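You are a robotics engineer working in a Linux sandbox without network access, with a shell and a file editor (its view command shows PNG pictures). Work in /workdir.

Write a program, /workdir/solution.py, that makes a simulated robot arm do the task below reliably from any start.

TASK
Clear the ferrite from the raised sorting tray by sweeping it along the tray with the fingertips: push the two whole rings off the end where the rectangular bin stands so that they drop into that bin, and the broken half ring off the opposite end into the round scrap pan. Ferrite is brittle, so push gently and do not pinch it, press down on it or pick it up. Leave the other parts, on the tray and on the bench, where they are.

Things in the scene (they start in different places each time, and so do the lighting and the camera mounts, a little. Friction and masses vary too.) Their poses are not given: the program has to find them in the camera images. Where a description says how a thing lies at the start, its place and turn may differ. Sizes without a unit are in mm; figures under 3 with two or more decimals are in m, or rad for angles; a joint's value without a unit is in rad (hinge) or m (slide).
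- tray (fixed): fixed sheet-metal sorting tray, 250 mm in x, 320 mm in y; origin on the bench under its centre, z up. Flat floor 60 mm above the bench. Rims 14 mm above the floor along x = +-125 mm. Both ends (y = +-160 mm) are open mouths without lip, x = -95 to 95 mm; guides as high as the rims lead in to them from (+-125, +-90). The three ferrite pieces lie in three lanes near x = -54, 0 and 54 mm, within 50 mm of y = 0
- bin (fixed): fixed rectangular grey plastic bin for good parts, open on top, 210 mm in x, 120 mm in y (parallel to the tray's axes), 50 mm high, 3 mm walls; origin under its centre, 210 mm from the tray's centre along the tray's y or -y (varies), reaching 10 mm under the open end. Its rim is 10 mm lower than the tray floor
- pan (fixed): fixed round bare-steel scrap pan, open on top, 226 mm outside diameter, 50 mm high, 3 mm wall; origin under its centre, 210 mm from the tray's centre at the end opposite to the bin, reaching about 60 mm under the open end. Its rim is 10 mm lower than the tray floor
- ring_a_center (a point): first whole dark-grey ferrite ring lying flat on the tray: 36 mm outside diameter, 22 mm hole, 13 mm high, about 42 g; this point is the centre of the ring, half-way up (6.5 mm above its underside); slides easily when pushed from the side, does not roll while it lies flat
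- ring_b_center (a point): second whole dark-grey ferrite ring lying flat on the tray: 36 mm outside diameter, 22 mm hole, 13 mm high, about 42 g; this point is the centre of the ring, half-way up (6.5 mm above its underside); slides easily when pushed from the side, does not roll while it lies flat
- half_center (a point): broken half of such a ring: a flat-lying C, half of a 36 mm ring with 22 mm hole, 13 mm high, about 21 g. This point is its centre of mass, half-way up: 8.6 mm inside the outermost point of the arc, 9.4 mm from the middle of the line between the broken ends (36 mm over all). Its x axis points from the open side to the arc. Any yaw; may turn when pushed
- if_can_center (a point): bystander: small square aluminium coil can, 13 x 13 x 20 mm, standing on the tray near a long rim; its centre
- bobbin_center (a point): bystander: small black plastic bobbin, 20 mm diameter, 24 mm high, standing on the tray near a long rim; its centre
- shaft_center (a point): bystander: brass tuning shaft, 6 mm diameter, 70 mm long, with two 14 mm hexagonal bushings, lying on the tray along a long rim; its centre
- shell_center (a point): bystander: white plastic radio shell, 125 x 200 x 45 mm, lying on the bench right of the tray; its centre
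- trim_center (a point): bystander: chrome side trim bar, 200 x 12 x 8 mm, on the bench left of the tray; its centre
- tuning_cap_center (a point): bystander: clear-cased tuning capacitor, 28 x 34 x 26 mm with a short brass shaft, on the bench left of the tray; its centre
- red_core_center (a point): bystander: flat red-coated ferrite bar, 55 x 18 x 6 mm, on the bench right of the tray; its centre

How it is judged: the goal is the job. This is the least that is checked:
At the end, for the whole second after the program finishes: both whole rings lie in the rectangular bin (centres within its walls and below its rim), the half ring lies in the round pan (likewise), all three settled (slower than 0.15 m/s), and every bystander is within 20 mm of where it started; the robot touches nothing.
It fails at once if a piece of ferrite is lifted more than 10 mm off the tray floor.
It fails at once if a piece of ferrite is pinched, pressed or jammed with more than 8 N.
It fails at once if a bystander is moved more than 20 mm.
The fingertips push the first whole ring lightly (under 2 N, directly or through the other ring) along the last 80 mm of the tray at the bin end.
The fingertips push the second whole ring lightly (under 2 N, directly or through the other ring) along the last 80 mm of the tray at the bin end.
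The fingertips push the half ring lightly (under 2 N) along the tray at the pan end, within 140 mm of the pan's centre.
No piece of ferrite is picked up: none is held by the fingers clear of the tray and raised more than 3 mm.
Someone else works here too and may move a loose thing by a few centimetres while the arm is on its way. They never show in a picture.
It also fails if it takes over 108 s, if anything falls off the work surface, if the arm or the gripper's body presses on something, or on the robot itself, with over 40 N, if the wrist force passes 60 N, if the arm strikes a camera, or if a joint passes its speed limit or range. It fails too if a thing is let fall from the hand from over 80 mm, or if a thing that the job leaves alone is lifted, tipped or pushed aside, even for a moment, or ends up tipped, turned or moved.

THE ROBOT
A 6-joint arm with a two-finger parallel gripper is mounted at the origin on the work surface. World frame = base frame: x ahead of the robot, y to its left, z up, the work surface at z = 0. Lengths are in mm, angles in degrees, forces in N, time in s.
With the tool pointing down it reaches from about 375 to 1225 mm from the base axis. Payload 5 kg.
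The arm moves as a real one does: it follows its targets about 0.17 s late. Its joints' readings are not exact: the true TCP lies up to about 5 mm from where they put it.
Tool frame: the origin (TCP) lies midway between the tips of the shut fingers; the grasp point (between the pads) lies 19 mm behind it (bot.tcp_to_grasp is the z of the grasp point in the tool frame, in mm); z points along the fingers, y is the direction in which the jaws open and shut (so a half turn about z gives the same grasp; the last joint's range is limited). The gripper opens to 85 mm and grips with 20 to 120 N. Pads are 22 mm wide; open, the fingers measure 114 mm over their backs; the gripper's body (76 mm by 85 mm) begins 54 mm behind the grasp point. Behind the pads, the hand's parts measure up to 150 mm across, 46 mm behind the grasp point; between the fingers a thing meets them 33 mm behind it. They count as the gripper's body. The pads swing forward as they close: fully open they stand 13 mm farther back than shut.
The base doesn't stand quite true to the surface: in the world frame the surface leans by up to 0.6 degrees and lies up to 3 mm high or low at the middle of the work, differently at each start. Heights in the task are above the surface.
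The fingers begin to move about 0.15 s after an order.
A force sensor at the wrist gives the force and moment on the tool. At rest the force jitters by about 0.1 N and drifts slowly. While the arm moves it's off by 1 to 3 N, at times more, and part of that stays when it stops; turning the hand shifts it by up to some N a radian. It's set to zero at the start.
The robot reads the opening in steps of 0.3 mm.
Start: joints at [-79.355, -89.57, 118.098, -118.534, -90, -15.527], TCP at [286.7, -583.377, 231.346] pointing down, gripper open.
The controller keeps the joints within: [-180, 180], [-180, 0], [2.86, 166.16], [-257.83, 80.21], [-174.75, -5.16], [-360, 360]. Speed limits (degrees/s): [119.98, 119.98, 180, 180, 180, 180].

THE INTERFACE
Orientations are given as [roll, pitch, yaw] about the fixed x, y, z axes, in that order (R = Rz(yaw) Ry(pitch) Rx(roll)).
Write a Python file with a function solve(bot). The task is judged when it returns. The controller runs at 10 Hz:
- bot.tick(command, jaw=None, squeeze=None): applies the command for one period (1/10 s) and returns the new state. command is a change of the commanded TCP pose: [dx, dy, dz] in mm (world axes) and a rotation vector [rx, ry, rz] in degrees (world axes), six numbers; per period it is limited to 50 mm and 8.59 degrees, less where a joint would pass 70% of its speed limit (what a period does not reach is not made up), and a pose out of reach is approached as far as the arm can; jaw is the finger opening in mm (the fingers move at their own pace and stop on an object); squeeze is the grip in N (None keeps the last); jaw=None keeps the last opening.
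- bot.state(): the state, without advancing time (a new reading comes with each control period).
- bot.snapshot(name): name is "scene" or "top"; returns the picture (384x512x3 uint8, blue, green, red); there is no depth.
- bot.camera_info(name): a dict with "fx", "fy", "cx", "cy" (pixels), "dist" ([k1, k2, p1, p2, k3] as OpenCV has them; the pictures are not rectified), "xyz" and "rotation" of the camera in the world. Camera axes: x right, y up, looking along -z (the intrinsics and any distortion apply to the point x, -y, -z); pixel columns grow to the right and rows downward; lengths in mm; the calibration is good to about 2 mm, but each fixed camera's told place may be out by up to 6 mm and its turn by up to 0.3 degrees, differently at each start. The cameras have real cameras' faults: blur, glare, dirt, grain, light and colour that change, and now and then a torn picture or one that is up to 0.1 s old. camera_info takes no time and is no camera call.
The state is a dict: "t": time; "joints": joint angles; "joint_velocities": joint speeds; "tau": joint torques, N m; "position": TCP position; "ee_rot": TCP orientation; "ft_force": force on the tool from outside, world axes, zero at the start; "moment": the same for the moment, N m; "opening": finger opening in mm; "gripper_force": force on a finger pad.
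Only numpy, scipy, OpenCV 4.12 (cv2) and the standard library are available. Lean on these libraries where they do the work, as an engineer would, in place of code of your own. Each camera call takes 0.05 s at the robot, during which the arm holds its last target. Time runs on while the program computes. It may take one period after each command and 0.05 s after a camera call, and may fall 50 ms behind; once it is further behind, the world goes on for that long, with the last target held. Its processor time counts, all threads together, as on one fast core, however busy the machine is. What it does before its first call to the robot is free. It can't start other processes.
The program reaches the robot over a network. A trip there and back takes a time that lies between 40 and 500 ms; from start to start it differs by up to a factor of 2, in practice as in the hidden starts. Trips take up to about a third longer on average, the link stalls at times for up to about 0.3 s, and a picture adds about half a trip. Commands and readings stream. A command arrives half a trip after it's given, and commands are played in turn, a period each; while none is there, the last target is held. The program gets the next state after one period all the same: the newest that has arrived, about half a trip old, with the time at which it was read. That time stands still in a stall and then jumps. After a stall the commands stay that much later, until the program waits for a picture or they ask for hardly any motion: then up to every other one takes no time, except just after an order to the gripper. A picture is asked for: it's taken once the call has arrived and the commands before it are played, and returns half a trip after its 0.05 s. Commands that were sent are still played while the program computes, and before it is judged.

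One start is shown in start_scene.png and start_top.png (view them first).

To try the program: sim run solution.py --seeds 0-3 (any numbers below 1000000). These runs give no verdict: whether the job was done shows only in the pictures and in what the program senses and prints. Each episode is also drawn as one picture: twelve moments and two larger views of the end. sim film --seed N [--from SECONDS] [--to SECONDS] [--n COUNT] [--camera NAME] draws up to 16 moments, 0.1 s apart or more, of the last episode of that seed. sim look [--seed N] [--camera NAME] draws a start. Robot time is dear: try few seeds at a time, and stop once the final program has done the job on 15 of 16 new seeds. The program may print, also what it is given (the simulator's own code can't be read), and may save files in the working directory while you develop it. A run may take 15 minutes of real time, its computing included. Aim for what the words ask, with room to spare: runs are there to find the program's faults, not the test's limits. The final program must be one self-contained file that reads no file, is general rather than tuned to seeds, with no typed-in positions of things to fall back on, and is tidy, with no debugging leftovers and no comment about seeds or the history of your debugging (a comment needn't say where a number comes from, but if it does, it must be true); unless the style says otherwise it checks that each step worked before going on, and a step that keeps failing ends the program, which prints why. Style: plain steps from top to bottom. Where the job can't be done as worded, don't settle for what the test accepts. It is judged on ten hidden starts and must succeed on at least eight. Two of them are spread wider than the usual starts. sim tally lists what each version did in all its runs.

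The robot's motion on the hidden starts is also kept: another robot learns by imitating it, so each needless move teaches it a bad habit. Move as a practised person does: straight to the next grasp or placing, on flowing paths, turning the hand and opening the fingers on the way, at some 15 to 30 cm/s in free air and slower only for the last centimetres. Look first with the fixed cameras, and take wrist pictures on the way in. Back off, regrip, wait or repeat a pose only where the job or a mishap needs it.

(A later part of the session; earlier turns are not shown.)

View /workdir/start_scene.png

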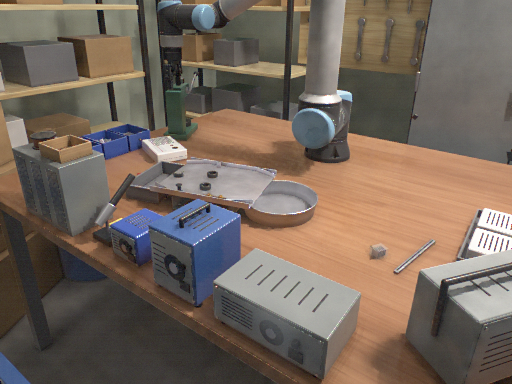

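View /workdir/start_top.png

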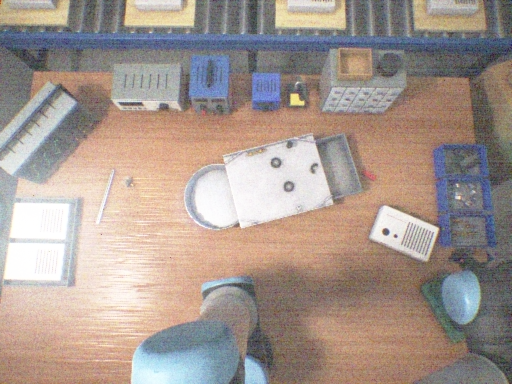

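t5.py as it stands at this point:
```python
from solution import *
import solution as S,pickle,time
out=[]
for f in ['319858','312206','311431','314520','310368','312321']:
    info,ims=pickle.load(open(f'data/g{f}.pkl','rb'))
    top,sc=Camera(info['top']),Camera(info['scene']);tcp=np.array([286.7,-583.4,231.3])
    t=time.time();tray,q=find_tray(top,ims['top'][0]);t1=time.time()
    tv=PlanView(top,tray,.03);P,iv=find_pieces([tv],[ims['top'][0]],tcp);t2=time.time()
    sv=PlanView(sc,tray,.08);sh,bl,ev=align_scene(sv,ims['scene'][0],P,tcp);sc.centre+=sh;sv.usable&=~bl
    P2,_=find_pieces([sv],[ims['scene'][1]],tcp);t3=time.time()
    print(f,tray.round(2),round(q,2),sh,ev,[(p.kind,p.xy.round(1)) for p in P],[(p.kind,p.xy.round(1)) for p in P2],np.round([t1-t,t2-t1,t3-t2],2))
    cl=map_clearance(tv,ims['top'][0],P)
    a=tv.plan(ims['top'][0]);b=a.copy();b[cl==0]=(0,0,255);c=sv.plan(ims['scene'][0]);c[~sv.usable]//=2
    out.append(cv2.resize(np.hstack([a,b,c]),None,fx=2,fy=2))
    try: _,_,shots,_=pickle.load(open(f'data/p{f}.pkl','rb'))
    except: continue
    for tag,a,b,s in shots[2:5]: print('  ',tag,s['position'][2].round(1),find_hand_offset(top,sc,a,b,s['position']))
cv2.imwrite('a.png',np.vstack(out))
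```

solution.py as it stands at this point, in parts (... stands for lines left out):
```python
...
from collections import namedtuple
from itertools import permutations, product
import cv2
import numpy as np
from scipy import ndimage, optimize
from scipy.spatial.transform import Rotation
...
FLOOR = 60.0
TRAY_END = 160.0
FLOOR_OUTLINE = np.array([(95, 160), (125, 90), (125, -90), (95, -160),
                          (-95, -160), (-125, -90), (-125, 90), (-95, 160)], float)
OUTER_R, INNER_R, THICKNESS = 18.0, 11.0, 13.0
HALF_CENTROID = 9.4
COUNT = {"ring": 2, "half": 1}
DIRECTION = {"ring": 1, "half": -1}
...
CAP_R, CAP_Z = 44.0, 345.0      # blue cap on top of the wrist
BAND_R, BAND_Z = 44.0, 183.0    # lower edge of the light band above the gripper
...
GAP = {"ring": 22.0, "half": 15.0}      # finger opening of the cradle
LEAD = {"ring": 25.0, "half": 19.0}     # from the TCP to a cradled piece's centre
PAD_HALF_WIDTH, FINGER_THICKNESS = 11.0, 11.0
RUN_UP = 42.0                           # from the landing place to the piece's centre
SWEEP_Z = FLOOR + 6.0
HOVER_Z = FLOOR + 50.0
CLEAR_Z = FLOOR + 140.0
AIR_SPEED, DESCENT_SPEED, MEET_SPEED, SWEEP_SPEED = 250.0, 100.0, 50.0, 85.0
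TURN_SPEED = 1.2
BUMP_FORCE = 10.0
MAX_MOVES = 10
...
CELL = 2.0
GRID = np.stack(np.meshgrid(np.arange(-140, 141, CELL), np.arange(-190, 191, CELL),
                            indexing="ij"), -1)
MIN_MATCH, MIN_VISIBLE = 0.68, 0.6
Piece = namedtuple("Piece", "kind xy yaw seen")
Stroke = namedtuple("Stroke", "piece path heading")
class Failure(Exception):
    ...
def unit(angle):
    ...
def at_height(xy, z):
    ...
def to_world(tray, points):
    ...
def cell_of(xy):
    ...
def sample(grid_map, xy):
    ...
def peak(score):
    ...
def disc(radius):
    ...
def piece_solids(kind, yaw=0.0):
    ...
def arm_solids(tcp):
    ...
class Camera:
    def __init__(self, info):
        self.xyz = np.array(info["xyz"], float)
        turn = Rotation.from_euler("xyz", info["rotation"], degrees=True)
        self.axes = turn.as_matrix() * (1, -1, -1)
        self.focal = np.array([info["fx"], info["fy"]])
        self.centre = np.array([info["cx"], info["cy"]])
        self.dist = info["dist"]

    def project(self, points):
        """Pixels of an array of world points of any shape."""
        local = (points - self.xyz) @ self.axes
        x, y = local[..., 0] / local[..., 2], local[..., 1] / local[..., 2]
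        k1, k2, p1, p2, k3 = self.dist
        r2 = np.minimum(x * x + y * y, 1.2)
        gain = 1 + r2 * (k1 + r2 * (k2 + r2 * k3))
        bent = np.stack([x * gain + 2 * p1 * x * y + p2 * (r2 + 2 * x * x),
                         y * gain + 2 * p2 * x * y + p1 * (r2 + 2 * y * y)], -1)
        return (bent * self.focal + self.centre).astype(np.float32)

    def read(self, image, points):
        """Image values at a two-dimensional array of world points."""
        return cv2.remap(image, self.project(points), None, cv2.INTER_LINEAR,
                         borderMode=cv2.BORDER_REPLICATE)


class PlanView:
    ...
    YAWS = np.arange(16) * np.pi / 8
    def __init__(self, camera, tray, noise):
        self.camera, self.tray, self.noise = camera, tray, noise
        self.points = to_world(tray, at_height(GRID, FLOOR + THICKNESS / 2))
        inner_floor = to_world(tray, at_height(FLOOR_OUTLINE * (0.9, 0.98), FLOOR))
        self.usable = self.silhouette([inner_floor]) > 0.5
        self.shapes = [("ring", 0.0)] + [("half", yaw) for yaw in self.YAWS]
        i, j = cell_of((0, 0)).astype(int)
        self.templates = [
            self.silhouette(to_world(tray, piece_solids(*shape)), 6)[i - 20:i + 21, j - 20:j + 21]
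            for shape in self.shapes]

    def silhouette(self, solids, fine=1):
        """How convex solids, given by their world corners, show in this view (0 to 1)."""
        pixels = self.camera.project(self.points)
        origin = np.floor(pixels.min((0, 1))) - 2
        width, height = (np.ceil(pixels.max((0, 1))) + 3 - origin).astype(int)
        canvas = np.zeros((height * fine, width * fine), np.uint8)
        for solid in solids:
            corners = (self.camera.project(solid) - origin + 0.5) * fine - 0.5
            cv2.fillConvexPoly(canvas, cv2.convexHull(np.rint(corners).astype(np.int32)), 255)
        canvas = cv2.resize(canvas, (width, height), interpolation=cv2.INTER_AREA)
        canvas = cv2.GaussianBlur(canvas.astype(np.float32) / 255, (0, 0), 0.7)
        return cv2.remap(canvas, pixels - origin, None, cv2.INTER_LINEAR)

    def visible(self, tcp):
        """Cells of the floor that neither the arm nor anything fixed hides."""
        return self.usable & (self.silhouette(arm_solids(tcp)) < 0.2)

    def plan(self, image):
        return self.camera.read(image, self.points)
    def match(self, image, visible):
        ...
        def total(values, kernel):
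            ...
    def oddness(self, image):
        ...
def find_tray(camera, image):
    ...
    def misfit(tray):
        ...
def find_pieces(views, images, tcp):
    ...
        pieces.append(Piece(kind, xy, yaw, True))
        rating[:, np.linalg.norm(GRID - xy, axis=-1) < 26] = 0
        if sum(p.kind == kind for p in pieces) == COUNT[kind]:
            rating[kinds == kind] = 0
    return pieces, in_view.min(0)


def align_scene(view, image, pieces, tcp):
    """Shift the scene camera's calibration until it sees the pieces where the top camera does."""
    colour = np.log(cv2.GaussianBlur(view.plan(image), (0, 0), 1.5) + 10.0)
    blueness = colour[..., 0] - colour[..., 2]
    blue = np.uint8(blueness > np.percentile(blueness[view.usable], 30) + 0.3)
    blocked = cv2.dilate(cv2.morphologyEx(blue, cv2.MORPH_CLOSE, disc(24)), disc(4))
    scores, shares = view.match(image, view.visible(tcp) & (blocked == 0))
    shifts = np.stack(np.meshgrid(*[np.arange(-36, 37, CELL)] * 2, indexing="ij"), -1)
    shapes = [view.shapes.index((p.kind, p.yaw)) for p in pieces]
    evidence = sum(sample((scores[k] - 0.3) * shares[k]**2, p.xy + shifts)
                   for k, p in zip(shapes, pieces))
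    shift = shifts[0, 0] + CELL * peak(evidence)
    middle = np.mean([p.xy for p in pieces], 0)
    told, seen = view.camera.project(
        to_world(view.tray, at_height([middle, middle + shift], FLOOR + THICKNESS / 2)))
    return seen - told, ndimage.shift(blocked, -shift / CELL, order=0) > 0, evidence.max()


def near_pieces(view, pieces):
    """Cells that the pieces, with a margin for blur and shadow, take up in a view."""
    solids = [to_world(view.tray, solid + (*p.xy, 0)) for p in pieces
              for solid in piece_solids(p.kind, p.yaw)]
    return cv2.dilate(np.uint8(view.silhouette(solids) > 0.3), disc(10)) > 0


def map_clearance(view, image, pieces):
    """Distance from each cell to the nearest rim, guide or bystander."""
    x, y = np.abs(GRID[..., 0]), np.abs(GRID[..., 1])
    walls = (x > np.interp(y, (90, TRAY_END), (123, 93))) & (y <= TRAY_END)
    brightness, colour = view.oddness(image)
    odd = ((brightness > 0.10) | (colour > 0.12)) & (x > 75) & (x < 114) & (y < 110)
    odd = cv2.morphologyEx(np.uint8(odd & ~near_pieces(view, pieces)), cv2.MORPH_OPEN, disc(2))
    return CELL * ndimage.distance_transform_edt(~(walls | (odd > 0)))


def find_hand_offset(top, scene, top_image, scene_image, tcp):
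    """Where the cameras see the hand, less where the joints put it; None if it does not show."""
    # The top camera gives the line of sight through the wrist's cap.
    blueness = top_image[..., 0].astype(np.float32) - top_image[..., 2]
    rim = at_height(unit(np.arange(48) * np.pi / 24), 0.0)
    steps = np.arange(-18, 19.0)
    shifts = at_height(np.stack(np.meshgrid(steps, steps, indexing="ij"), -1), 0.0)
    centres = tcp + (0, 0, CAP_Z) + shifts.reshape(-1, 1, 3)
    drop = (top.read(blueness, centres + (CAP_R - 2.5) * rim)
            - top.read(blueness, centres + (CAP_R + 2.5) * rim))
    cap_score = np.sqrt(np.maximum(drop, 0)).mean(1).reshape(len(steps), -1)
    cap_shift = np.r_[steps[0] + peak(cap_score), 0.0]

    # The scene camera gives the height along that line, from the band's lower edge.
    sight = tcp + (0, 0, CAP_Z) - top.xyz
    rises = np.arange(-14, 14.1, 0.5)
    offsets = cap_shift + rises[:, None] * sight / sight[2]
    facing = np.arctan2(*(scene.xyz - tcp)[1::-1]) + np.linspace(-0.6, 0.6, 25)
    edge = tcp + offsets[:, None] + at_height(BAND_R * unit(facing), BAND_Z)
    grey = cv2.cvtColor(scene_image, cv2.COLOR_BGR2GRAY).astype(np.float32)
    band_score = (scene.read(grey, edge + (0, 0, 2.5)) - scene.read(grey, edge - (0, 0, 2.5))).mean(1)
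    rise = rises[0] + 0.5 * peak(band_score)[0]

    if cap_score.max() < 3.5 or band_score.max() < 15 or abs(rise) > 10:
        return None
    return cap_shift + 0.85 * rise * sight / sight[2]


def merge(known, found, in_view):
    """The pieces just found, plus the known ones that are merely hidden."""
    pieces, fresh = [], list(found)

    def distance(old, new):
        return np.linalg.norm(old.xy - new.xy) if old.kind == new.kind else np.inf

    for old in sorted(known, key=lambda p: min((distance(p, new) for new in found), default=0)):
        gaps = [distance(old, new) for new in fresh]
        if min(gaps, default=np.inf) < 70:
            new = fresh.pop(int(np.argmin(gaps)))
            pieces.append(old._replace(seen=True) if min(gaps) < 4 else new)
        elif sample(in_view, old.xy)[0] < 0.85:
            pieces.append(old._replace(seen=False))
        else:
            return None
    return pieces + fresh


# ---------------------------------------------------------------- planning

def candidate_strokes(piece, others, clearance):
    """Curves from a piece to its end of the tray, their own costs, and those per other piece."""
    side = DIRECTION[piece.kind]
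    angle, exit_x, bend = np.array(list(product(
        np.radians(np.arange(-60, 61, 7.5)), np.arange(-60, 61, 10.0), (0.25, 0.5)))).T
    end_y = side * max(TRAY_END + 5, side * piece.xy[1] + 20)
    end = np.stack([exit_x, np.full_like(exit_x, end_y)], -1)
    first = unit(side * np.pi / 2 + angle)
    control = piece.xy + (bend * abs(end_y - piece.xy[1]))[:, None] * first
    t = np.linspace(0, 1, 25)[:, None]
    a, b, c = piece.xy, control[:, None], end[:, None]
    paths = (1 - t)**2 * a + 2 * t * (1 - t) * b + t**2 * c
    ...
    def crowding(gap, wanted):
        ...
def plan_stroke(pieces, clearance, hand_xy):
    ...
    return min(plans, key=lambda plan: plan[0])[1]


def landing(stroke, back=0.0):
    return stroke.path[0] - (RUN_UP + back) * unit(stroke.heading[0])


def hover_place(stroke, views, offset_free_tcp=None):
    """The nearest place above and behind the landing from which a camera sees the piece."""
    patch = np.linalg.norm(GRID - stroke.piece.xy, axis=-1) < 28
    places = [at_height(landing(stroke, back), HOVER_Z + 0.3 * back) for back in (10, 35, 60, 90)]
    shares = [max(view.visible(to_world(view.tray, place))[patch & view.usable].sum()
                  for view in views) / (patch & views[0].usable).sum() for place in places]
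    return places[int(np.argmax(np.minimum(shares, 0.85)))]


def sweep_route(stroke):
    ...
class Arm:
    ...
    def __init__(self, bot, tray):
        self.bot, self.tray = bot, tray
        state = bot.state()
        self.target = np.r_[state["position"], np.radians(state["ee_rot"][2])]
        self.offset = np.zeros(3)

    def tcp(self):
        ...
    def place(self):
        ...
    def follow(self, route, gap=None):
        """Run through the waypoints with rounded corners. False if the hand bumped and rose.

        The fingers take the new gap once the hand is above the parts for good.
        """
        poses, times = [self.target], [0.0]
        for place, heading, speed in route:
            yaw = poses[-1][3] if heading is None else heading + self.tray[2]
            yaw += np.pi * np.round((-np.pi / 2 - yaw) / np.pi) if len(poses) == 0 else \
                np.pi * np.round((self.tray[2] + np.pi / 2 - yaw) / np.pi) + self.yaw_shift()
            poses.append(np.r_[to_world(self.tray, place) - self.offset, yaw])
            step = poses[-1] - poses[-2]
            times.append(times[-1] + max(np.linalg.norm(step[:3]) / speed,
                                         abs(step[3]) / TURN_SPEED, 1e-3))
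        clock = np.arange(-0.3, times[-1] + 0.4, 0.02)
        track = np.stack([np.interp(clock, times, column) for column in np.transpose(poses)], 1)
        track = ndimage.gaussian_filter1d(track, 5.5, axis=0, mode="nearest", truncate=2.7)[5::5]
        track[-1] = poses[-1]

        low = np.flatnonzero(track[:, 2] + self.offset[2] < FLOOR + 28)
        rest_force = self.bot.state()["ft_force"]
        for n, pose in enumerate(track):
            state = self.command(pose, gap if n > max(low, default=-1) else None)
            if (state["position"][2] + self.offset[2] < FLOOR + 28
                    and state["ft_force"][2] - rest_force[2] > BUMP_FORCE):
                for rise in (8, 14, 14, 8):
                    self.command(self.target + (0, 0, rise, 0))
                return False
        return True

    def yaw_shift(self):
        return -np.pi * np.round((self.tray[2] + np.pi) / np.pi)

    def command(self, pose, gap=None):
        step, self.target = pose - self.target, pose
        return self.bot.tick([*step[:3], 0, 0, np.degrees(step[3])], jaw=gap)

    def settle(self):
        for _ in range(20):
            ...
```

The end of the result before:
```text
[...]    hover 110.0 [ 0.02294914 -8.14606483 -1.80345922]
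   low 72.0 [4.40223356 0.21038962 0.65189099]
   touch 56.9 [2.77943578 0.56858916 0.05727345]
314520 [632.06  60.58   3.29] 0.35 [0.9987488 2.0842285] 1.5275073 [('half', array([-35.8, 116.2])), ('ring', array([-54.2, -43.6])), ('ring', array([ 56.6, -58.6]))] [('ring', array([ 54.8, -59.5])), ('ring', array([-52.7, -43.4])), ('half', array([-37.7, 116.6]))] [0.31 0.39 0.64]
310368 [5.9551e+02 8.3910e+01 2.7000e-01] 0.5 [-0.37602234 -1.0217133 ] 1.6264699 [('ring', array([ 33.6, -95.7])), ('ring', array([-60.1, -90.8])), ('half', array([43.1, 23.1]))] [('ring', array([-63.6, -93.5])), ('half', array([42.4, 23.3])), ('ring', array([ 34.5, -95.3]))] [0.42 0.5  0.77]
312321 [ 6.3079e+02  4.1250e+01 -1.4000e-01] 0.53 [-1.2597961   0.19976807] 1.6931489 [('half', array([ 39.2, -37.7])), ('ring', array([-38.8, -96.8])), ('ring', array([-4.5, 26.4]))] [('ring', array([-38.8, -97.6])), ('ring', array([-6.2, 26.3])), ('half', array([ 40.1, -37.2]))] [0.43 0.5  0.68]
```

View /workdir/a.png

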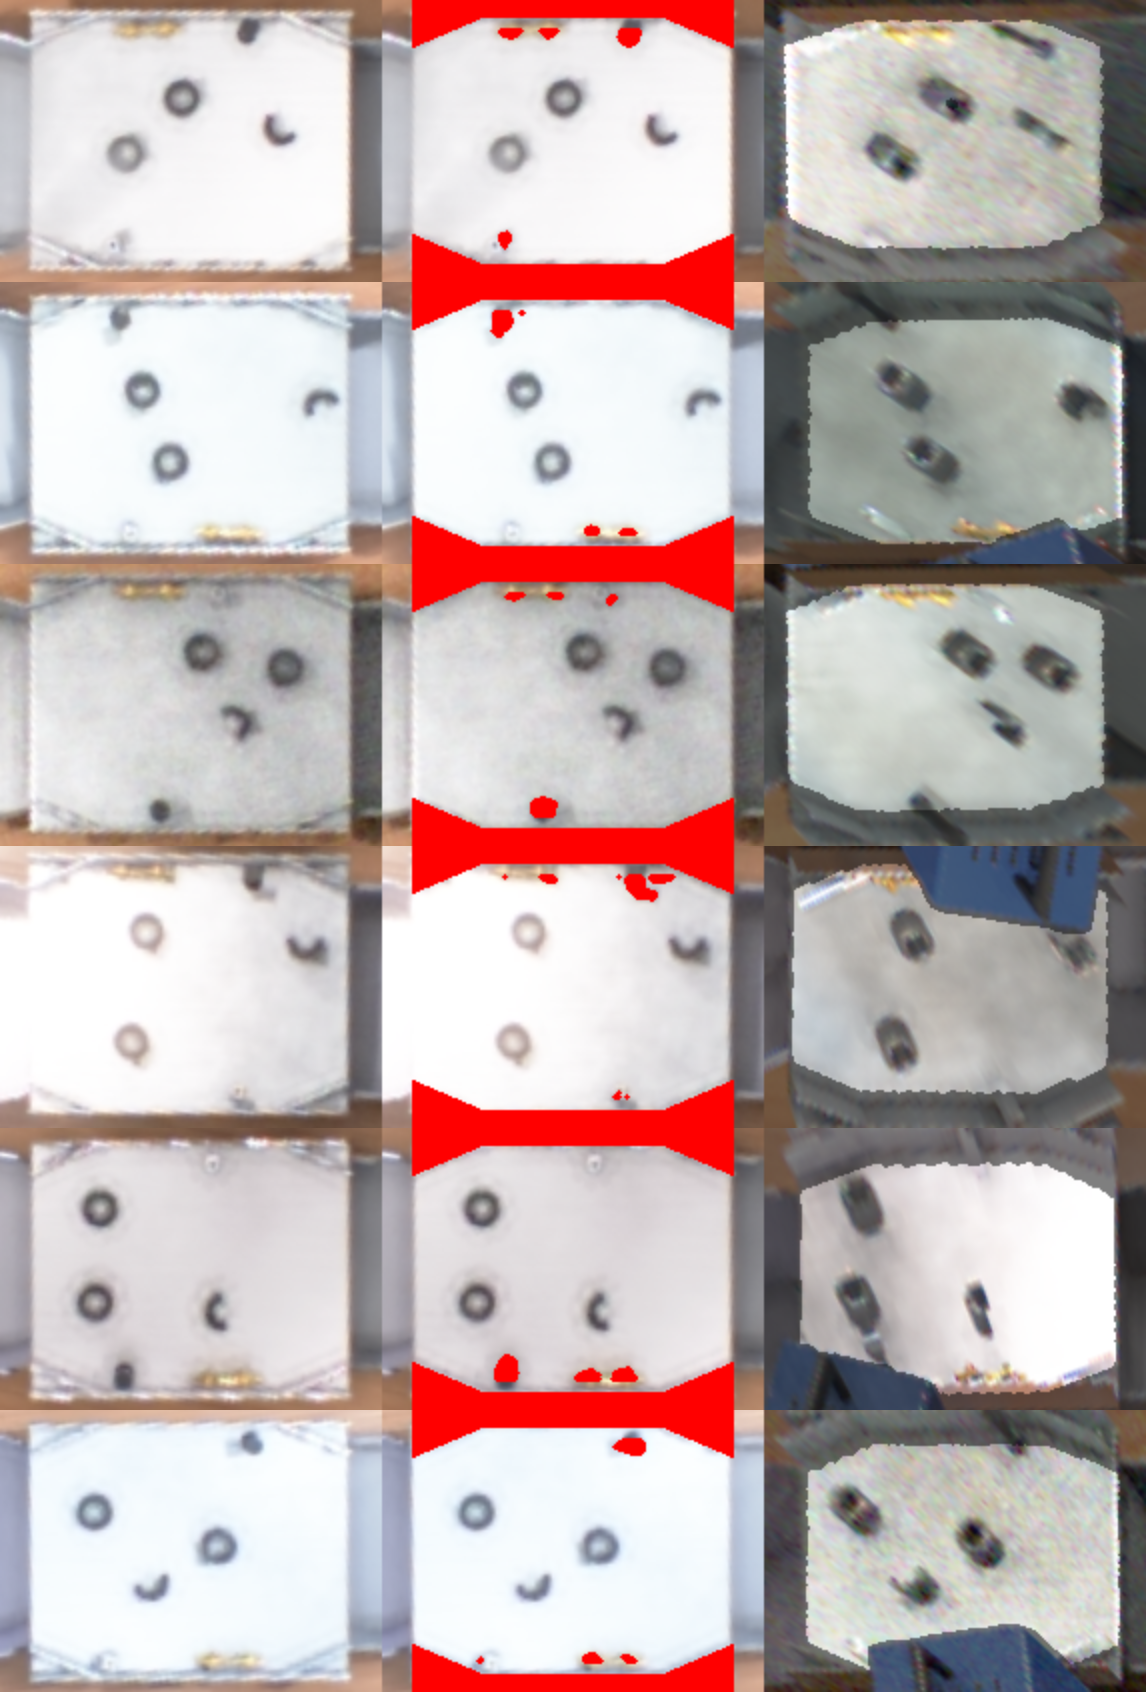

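```bash
cd /workdir; cat > ana.py <<'E'
from solution import *
import pickle
info,_=pickle.load(open('data/g312206.pkl','rb'));top,sc=Camera(info['top']),Camera(info['scene'])
def pr(c,p,e):
    q=Rotation.from_rotvec(e[3:]).apply(p-c.xyz-e[:3])@c.axes;return q[:2]/q[2]*c.focal
tcp=np.array([560,-40,110.]);M=np.array([580,20,66.5]);f=unit(np.arctan2(*(sc.xyz-tcp)[1::-1]))
def h(v):
    et,es,o,ti,m=v[:6],v[6:12],v[12:15],v[15:17],v[17:20]
    H=lambda z:tcp+o+[ti[0]*z,ti[1]*z,z]
    return np.r_[pr(top,M+m,et),pr(sc,M+m,es),pr(top,H(345),et),pr(sc,H(183)+np.r_[44*f,0],es)[1],pr(sc,H(0),es)]
sig=np.r_[[3.5]*3,[.003]*3,[3.5]*3,[.003]*3,[2]*3,[.002]*2,100,100,1.9]
J=np.array([(h(np.eye(20)[i]*sig[i]*1e-3)-h(np.zeros(20)))/1e-3 for i in range(20)]).T
n=np.array([.2,.2,.3,.25,.3,.3,.2,.3,.3]);G=np.zeros((3,20));G[:,12:15]=np.eye(3);G[:,17:]=-np.eye(3);G*=sig
for name,k in dict(prior=[0,1],cap=range(6),band=range(7),tip=[0,1,2,3,4,5,7,8],all=range(9)).items():
    k=list(k);A=J[k]/n[k,None];C=np.linalg.inv(np.eye(20)+A.T@A);print(name,np.sqrt(np.diag(G@C@G.T)).round(2))
E
python3 ana.py
cat > t6.py <<'E'
from solution import *
import pickle
rows=[]
for f in ['319858','312206','311431']:
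    info,pose,shots,log=pickle.load(open(f'data/p{f}.pkl','rb'));c=Camera(info['scene']);r=[]
    for tag,a,b,s in shots[2:8]:
        u=c.project(s['position']);r.append(cv2.warpAffine(b,np.array([[10,0,150-10*u[0]],[0,10,220-10*u[1]]]),(300,300),flags=cv2.INTER_CUBIC))
    rows.append(np.hstack(r))
cv2.imwrite('a.png',np.vstack(rows))
E
python3 t6.py
```

View /workdir/a.png

```text
prior [5.54 5.4  2.76]
cap [1.78 1.58 2.64]
band [1.52 1.56 1.2 ]
tip [1.33 1.21 1.22]
all [1.33 1.21 1.1 ]
```

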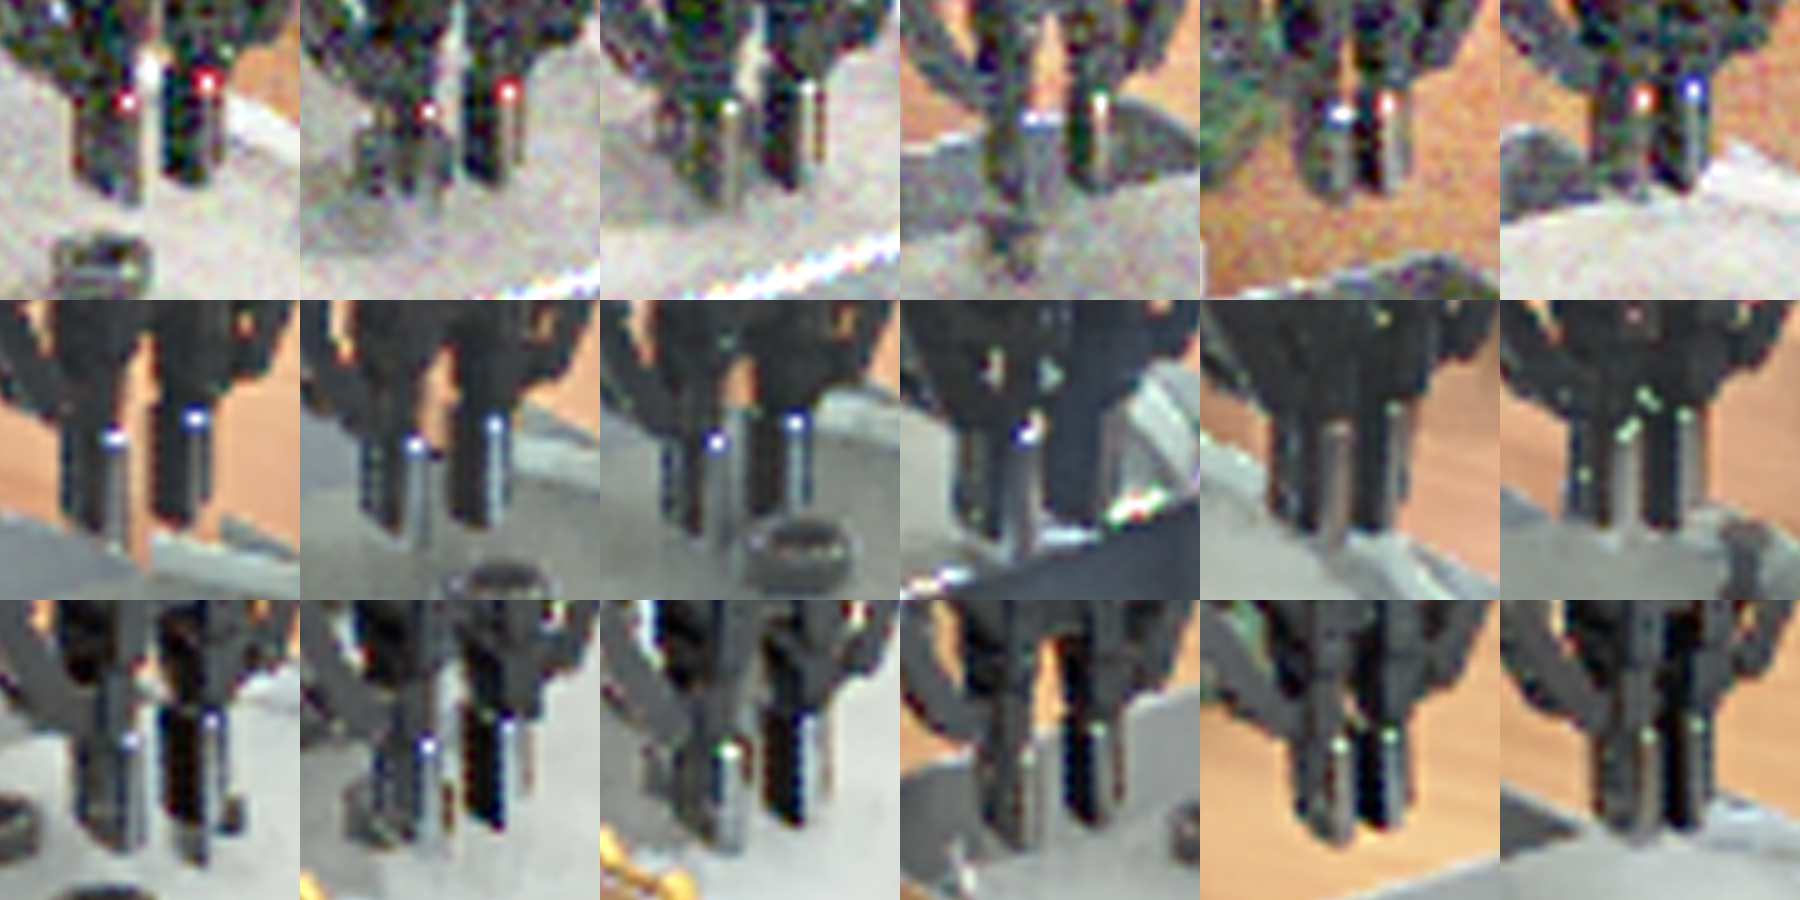

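```bash
cd /workdir; cat > edit.py <<'E'
import re
s=open('solution.py').read()
def sub(a,b,new):
    global s
    i=s.index(a);j=s.index(b,i) if b else len(s);s=s[:i]+new+s[j:]
sub('def map_clearance','def merge','''def map_clearance(view, image, pieces):
    """Distance from each cell to the nearest rim, guide or bystander, negative inside one."""
    x, y = np.abs(GRID[..., 0]), np.abs(GRID[..., 1])
    walls = (x > np.interp(y, (90, TRAY_END), (123, 93))) & (y <= TRAY_END)
    brightness, colour = view.oddness(image)
    odd = ((brightness > 0.06) | (colour > 0.10)) & (x > 84) & (x < 114) & (y < 105)
    odd = cv2.morphologyEx(np.uint8(odd & ~near_pieces(view, pieces)), cv2.MORPH_OPEN, disc(2))
    taken = walls | (odd > 0)
    return CELL * (ndimage.distance_transform_edt(~taken) - ndimage.distance_transform_edt(taken))


def find_wrist_marks(top, scene, top_image, scene_image, tcp):
    """Pixels of the cap's centre (top) and the band's lower edge (scene), or None."""
    blueness = top_image[..., 0].astype(np.float32) - top_image[..., 2]
    rim = at_height(unit(np.arange(48) * np.pi / 24), 0.0)
    steps = np.arange(-20, 21.0)
    shifts = at_height(np.stack(np.meshgrid(steps, steps, indexing="ij"), -1), 0.0)
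    centres = tcp + (0, 0, CAP_Z) + shifts.reshape(-1, 1, 3)
    drop = (top.read(blueness, centres + (CAP_R - 2.5) * rim)
            - top.read(blueness, centres + (CAP_R + 2.5) * rim))
    cap_score = np.sqrt(np.maximum(drop, 0)).mean(1).reshape(len(steps), -1)
    axis = tcp + at_height(steps[0] + peak(cap_score), 0.0)

    grey = cv2.cvtColor(scene_image, cv2.COLOR_BGR2GRAY).astype(np.float32)
    facing = np.arctan2(*(scene.xyz - tcp)[1::-1]) + np.linspace(-0.6, 0.6, 25)
    front = axis + at_height(BAND_R * unit(facing), BAND_Z)
    edges = front + steps[:, None, None] * (0, 0, 1)
    band_score = (scene.read(grey, edges + (0, 0, 2.5))
                  - scene.read(grey, edges - (0, 0, 2.5))).mean(1)
    rise = steps[0] + peak(band_score)[0]
    if cap_score.max() < 3.5 or band_score.max() < 15 or abs(rise) > 14:
        return None
    return top.project(axis + (0, 0, CAP_Z)), scene.project(front[12] + (0, 0, rise))


def fit_hand_offset(top, scene, marks, middle, tcp):
    """Where the hand is in the top camera's map of the tray, less where the joints put it.

    The errors of both cameras, the arm and the bench's height are fitted together,
    each weighted by its tolerance, to the wrist's marks and the middle of the pieces.
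    """
    camera_spread = [3.5] * 3 + [0.003] * 3
    spread = np.array(camera_spread * 2 + [2.0] * 3 + [0.002] * 2 + [100, 100, 1.9])
    front = at_height(BAND_R * unit(np.arctan2(*(scene.xyz - tcp)[1::-1])), 0.0)

    def pixel(camera, error, point):
        turned = Rotation.from_rotvec(error[3:]).apply(point - camera.xyz - error[:3])
        return camera.project(camera.xyz + turned) - camera.shift

    def unpack(scaled):
        return np.split(scaled * spread, [6, 12, 15, 17])

    def residuals(scaled):
        top_error, scene_error, hand, lean, tray = unpack(scaled)
        axis = np.r_[lean, 1.0]
        misses = np.r_[pixel(top, top_error, middle + tray) - top.project(middle),
                       pixel(scene, scene_error, middle + tray) - scene.project(middle),
                       pixel(top, top_error, tcp + hand + CAP_Z * axis) - marks[0],
                       (pixel(scene, scene_error, tcp + hand + BAND_Z * axis + front) - marks[1])[1]]
        return np.r_[misses / 0.25, scaled]

    _, _, hand, _, tray = unpack(optimize.least_squares(residuals, np.zeros(len(spread))).x)
    return hand - tray


''')
s=s.replace('''        self.dist = info["dist"]
''','''        self.dist = info["dist"]
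        self.shift = np.zeros(2)    # measured correction, in pixels
''').replace("return (bent * self.focal + self.centre).astype(np.float32)","return bent * self.focal + self.centre + self.shift")
s=s.replace('''        return cv2.remap(image, self.project(points), None, cv2.INTER_LINEAR,''','''        return cv2.remap(image, np.float32(self.project(points)), None, cv2.INTER_LINEAR,''')
s=s.replace("cv2.remap(canvas, pixels - origin,","cv2.remap(canvas, np.float32(pixels - origin),")
s=s.replace("def hover_place(stroke, views, offset_free_tcp=None)","def hover_place(stroke, views)")
sub('            yaw = poses[-1][3] if','            poses.append','''            yaw = poses[-1][3] if heading is None else heading + self.tray[2]
            yaw += np.pi * np.round((poses[-1][3] - yaw) / np.pi)
''')
sub('    def yaw_shift','    def command','')
sub('def align_scene','def near_pieces','''def aligned_scene_view(camera, tray, image, pieces, tcp):
    """The scene camera's plan view, shifted onto the top camera's; None if they disagree."""
    view = PlanView(camera, tray, noise=0.08)
    colour = np.log(cv2.GaussianBlur(view.plan(image), (0, 0), 1.5) + 10.0)
    blueness = colour[..., 0] - colour[..., 2]
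    blue = np.uint8(blueness > np.percentile(blueness[view.usable], 30) + 0.3)
    instruments = cv2.dilate(cv2.morphologyEx(blue, cv2.MORPH_CLOSE, disc(24)), disc(4))
    scores, shares = view.match(image, view.visible(tcp) & (instruments == 0))
    shifts = np.stack(np.meshgrid(*[np.arange(-36, 37, CELL)] * 2, indexing="ij"), -1)
    shapes = [view.shapes.index((p.kind, p.yaw)) for p in pieces]
    evidence = sum(sample((scores[k] - 0.3) * shares[k]**2, p.xy + shifts)
                   for k, p in zip(shapes, pieces))
    if evidence.max() < 0.4:
        return None
    shift = shifts[0, 0] + CELL * peak(evidence)
    middle = middle_of(tray, pieces)
    moved = middle + to_world((0, 0, tray[2]), at_height(shift, 0.0))
    camera.shift = camera.project(moved) - camera.project(middle)

    # Leave out the instruments that stand in the way and the dark bystanders.
    view.usable = view.floor() & (ndimage.shift(instruments, -shift / CELL, order=0) == 0)
    clutter = (view.oddness(image)[0] > 0.25) & (np.abs(GRID[..., 0]) > 70)
    view.usable &= cv2.dilate(np.uint8(clutter & ~near_pieces(view, pieces)), disc(4)) == 0
    return view


def middle_of(tray, pieces):
    return to_world(tray, at_height(np.mean([p.xy for p in pieces], 0), FLOOR + THICKNESS / 2))


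''')
s=s.replace('''        inner_floor = to_world(tray, at_height(FLOOR_OUTLINE * (0.9, 0.98), FLOOR))
        self.usable = self.silhouette([inner_floor]) > 0.5
''','''        self.usable = self.floor()
''').replace('''    def visible(self, tcp):''','''    def floor(self):
        inner_floor = to_world(self.tray, at_height(FLOOR_OUTLINE * (0.9, 0.98), FLOOR))
        return self.silhouette([inner_floor]) > 0.5

    def visible(self, tcp):''')
s+='''

# ---------------------------------------------------------------- the job

def survey(bot):
    """Find the tray, the three pieces and the bystanders while the arm is out of the way."""
    tcp = bot.state()["position"]
    for _ in range(4):
        top, scene = Camera(bot.camera_info("top")), Camera(bot.camera_info("scene"))
        top_image, scene_image = bot.snapshot("top"), bot.snapshot("scene")
        tray, contrast = find_tray(top, top_image)
        if contrast < 0.15:
            reason = "the tray does not show in the top picture"
            continue
        top_view = PlanView(top, tray, noise=0.03)
        pieces, _ = find_pieces([top_view], [top_image], tcp)
        if len(pieces) < sum(COUNT.values()):
            reason = f"only {len(pieces)} pieces of ferrite show on the tray"
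            continue
        scene_view = aligned_scene_view(scene, tray, scene_image, pieces, tcp)
        if scene_view is None:
            reason = "the two cameras disagree about the pieces"
            continue
        return tray, (top_view, scene_view), pieces, map_clearance(top_view, top_image, pieces)
    raise Failure(reason)


def take_pictures(bot):
    return bot.snapshot("top"), bot.snapshot("scene")


def locate_hand(bot, arm, views, middle):
    """Measure the arm's offset from the cameras' map; returns the pictures used."""
    top, scene = (view.camera for view in views)
    arm.settle()
    for _ in range(4):
        images = take_pictures(bot)
        marks = find_wrist_marks(top, scene, *images, arm.target[:3])
        if marks is not None:
            arm.offset = fit_hand_offset(top, scene, marks, middle, arm.target[:3])
            return images
    raise Failure("the wrist does not show in the pictures")


def look_from_aside(bot, arm, views):
    """Take the arm out of both cameras' way and find what lies on the tray."""
    aside = np.array([0.0, -np.sign(np.cos(arm.tray[2])) * 270, CLEAR_Z])
    arm.follow([(aside, None, AIR_SPEED)])
    return find_pieces(views, take_pictures(bot), arm.tcp())[0]


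def clear_tray(bot):
    # 1. Look at the tray.
    tray, views, pieces, clearance = survey(bot)
    middle = middle_of(tray, pieces)
    arm = Arm(bot, tray)

    # 2. Go above the first piece, and see exactly where the hand is.
    stroke = plan_stroke(pieces, clearance, arm.place()[:2])
    arm.follow([(hover_place(stroke, views), stroke.heading[0], AIR_SPEED)], GAP[stroke.piece.kind])
    images = locate_hand(bot, arm, views, middle)

    for _ in range(MAX_MOVES):
        # 3. Check that what was swept is gone and that the rest lies where it did.
        expected = len(pieces)
        pieces = merge(pieces, *find_pieces(views, images, arm.tcp()))
        if pieces is None:
            pieces = look_from_aside(bot, arm, views)
            if len(pieces) < expected:
                print("A piece has left the tray without being swept.")
        if not pieces:
            print("The tray is clear.")
            return

        # 4. Sweep the next piece off its end, if it is in view and the hand is above it.
        stroke = plan_stroke(pieces, clearance, arm.place()[:2])
        route, end = [], arm.place()
        distance = np.linalg.norm(landing(stroke) - end[:2])
        if stroke.piece.seen:
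            gap = GAP[stroke.piece.kind]
            if distance > 25 or gap != arm.gap:
                route.append((at_height(landing(stroke, 10), HOVER_Z), stroke.heading[0], AIR_SPEED))
            if gap != arm.gap:
                arm.follow(route, gap)
                route = []
            route += sweep_route(stroke)
            end = route[-1][0]
            remaining = [p for p in pieces if p is not stroke.piece]
        else:
            remaining = pieces

        # 5. Flow on to the piece after it, or up and away from the tray.
        if remaining:
            following = plan_stroke(remaining, clearance, end[:2])
            route.append((hover_place(following, views), following.heading[0], AIR_SPEED))
            gap = GAP[following.piece.kind]
        else:
            route.append((np.array([end[0], 1.4 * end[1], CLEAR_Z]), None, AIR_SPEED))
        if arm.follow(route, gap):
            pieces = remaining
        else:
            print("The fingertips touched the tray; going on 2.5 mm higher.")
            arm.offset[2] -= 2.5
        images = take_pictures(bot)
    raise Failure(f"ferrite is still on the tray after {MAX_MOVES} moves")


def solve(bot):
    try:
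        clear_tray(bot)
    except Failure as failure:
        print(f"Stopped: {failure}.")
'''
s=s.replace("        self.offset = np.zeros(3)\n","        self.offset = np.zeros(3)\n        self.gap = None\n")
s=s.replace("        step, self.target = pose - self.target, pose\n","        step, self.target = pose - self.target, pose\n        self.gap = gap or self.gap\n")
open('solution.py','w').write(s)
E
python3 edit.py
cat > t5.py <<'E'
from solution import *
import solution as S,pickle,time
out=[];caps=[]
class B:
    def __init__(s,i,m):s.i,s.m=i,m
    def state(s):return dict(position=np.array([286.7,-583.4,231.3]))
    def camera_info(s,n):return s.i[n]
    def snapshot(s,n):return s.m[n][0]
for f in ['319858','312206','311431','314520','310368','312321']:
    info,ims=pickle.load(open(f'data/g{f}.pkl','rb'))
    tray,(tv,sv),P,cl=survey(B(info,ims))
    a=tv.plan(ims['top'][0]);a[cl<0]=(0,0,255);c=sv.plan(ims['scene'][0]);c[~sv.usable]//=2
    a=cv2.resize(a,None,fx=2,fy=2);c=cv2.resize(c,None,fx=2,fy=2);b=c.copy()
    R=list(P);h=to_world((0,0,-tray[2]),np.array([286,-583,0])-[*tray[:2],0])[:2]
    for n in range(3):
        t=time.time();st=plan_stroke(R,cl,h);R=[p for p in R if p is not st.piece];h=st.path[-1]
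        pts=np.int32(cell_of(np.vstack([landing(st),st.path]))[:,::-1]*2);cv2.polylines(a,[pts],False,(0,160,0));cv2.putText(a,str(n),tuple(pts[0].tolist()),0,.6,(255,0,0),2)
    out.append(np.hstack([a,c]))
    try: _,_,shots,_=pickle.load(open(f'data/p{f}.pkl','rb'))
    except: continue
    for tag,a,b,s in shots[3:7]:
        p=s['position'];m=find_wrist_marks(tv.camera,sv.camera,a,b,p);o=fit_hand_offset(tv.camera,sv.camera,m,middle_of(tray,P),p)
        print('  ',tag,p.round(1),o.round(1),(p+o)[2].round(1))
        if tag=='touch':
            u=unit(np.arctan2(*(sv.camera.xyz-p)[1::-1])+np.pi/2);Z,L=np.meshgrid(np.arange(400,140,-.5),np.arange(-100,100,.5),indexing='ij')
            im=sv.camera.read(b,p+o+np.dstack([L*u[0],L*u[1],Z]))
            for z in(345,183):cv2.line(im,(0,(400-z)*2),(399,(400-z)*2),(0,0,255))
            for l in(-44,44):cv2.line(im,(200+2*l,0),(200+2*l,519),(0,255,0))
            caps.append(im)
    for tag,a,b,s in shots:
        print(tag,[(p.kind,p.xy.round()) for p in find_pieces((tv,sv),(a,b),s['position']+o)[0]])
cv2.imwrite('a.png',np.vstack([np.hstack(out[i:i+2]) for i in(0,2,4)]));cv2.imwrite('b.png',np.hstack(caps))
E
python3 t5.py
```

View /workdir/a.png

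View /workdir/b.png

```text
   low [527.  -30.1  72. ] [ 4.4 -0.9 -1.1] 70.9
   touch [527.2 -30.2  60.1] [ 2.9 -0.4 -1. ] 59.1
   end [ 451.6 -280.    64.2] [4.  8.1 0.8] 65.0
   up [ 451.6 -280.   124.2] [ 1.5  6.9 -0.2] 124.0
start [('ring', array([-42.,  -9.])), ('ring', array([ 13., -64.])), ('half', array([-9., 85.]))]
mid [('ring', array([-43.,  -9.])), ('ring', array([ 13., -64.])), ('half', array([-9., 85.]))]
hover [('ring', array([-43., -10.])), ('half', array([-9., 85.])), ('ring', array([ 14., -63.]))]
low [('half', array([-9., 84.])), ('ring', array([-43., -10.]))]
touch [('half', array([-9., 85.])), ('ring', array([-43., -10.]))]
end [('ring', array([-43.,  -9.])), ('half', array([-32., 118.]))]
up [('ring', array([-43.,  -9.])), ('half', array([-34., 119.]))]
centre [('ring', array([-43., -10.])), ('half', array([-28., 119.]))]
away [('ring', array([-43.,  -9.])), ('half', array([-28., 120.]))]
   low [520.  -50.5  72. ] [-7.3  8.   0.3] 72.3
   touch [520.3 -50.7  57.6] [-8.6  8.3 -0.2] 57.3
   end [591.9 183.7  61.8] [-10.2   1.6  -1.9] 59.9
   up [591.9 183.7 121.8] [-12.7   1.8  -2.6] 119.2
start [('half', array([-22., 128.])), ('ring', array([ 40., -21.])), ('ring', array([-32., -49.]))]
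mid [('half', array([-22., 128.])), ('ring', array([ 39., -21.])), ('ring', array([-32., -49.]))]
hover [('half', array([-22., 128.])), ('ring', array([-35., -50.])), ('ring', array([ 38., -22.]))]
low [('half', array([-22., 128.])), ('ring', array([ 38., -22.])), ('ring', array([-34., -52.]))]
touch [('half', array([-22., 128.])), ('ring', array([ 38., -22.]))]
end [('ring', array([ 39., -20.]))]
up [('ring', array([ 38., -22.]))]
centre [('ring', array([ 38., -22.]))]
away [('ring', array([ 40., -21.]))]
   low [600.7 -18.3  72. ] [ 4.6 -0.4  1.2] 73.2
   touch [600.9 -18.4  56.9] [ 2.9 -0.1  0.7] 57.6
   end [ 555.2 -197.7   60.8] [3.4 4.  1.5] 62.3
   up [ 555.2 -197.7  120.8] [0.2 4.  0.8] 121.6
start [('ring', array([-52.,  12.])), ('ring', array([-36.,  95.])), ('half', array([16., 50.]))]
mid [('ring', array([-52.,  13.])), ('half', array([16., 50.])), ('ring', array([-36.,  95.]))]
hover [('ring', array([-50.,  15.])), ('ring', array([-38.,  93.]))]
low [('half', array([-44.,  94.]))]
touch []
end [('half', array([16., 50.])), ('ring', array([-22., 118.]))]
up [('ring', array([-22., 116.])), ('half', array([16., 50.]))]
centre [('ring', array([-19., 119.])), ('half', array([16., 50.]))]
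away [('half', array([16., 50.])), ('ring', array([-20., 119.]))]
```

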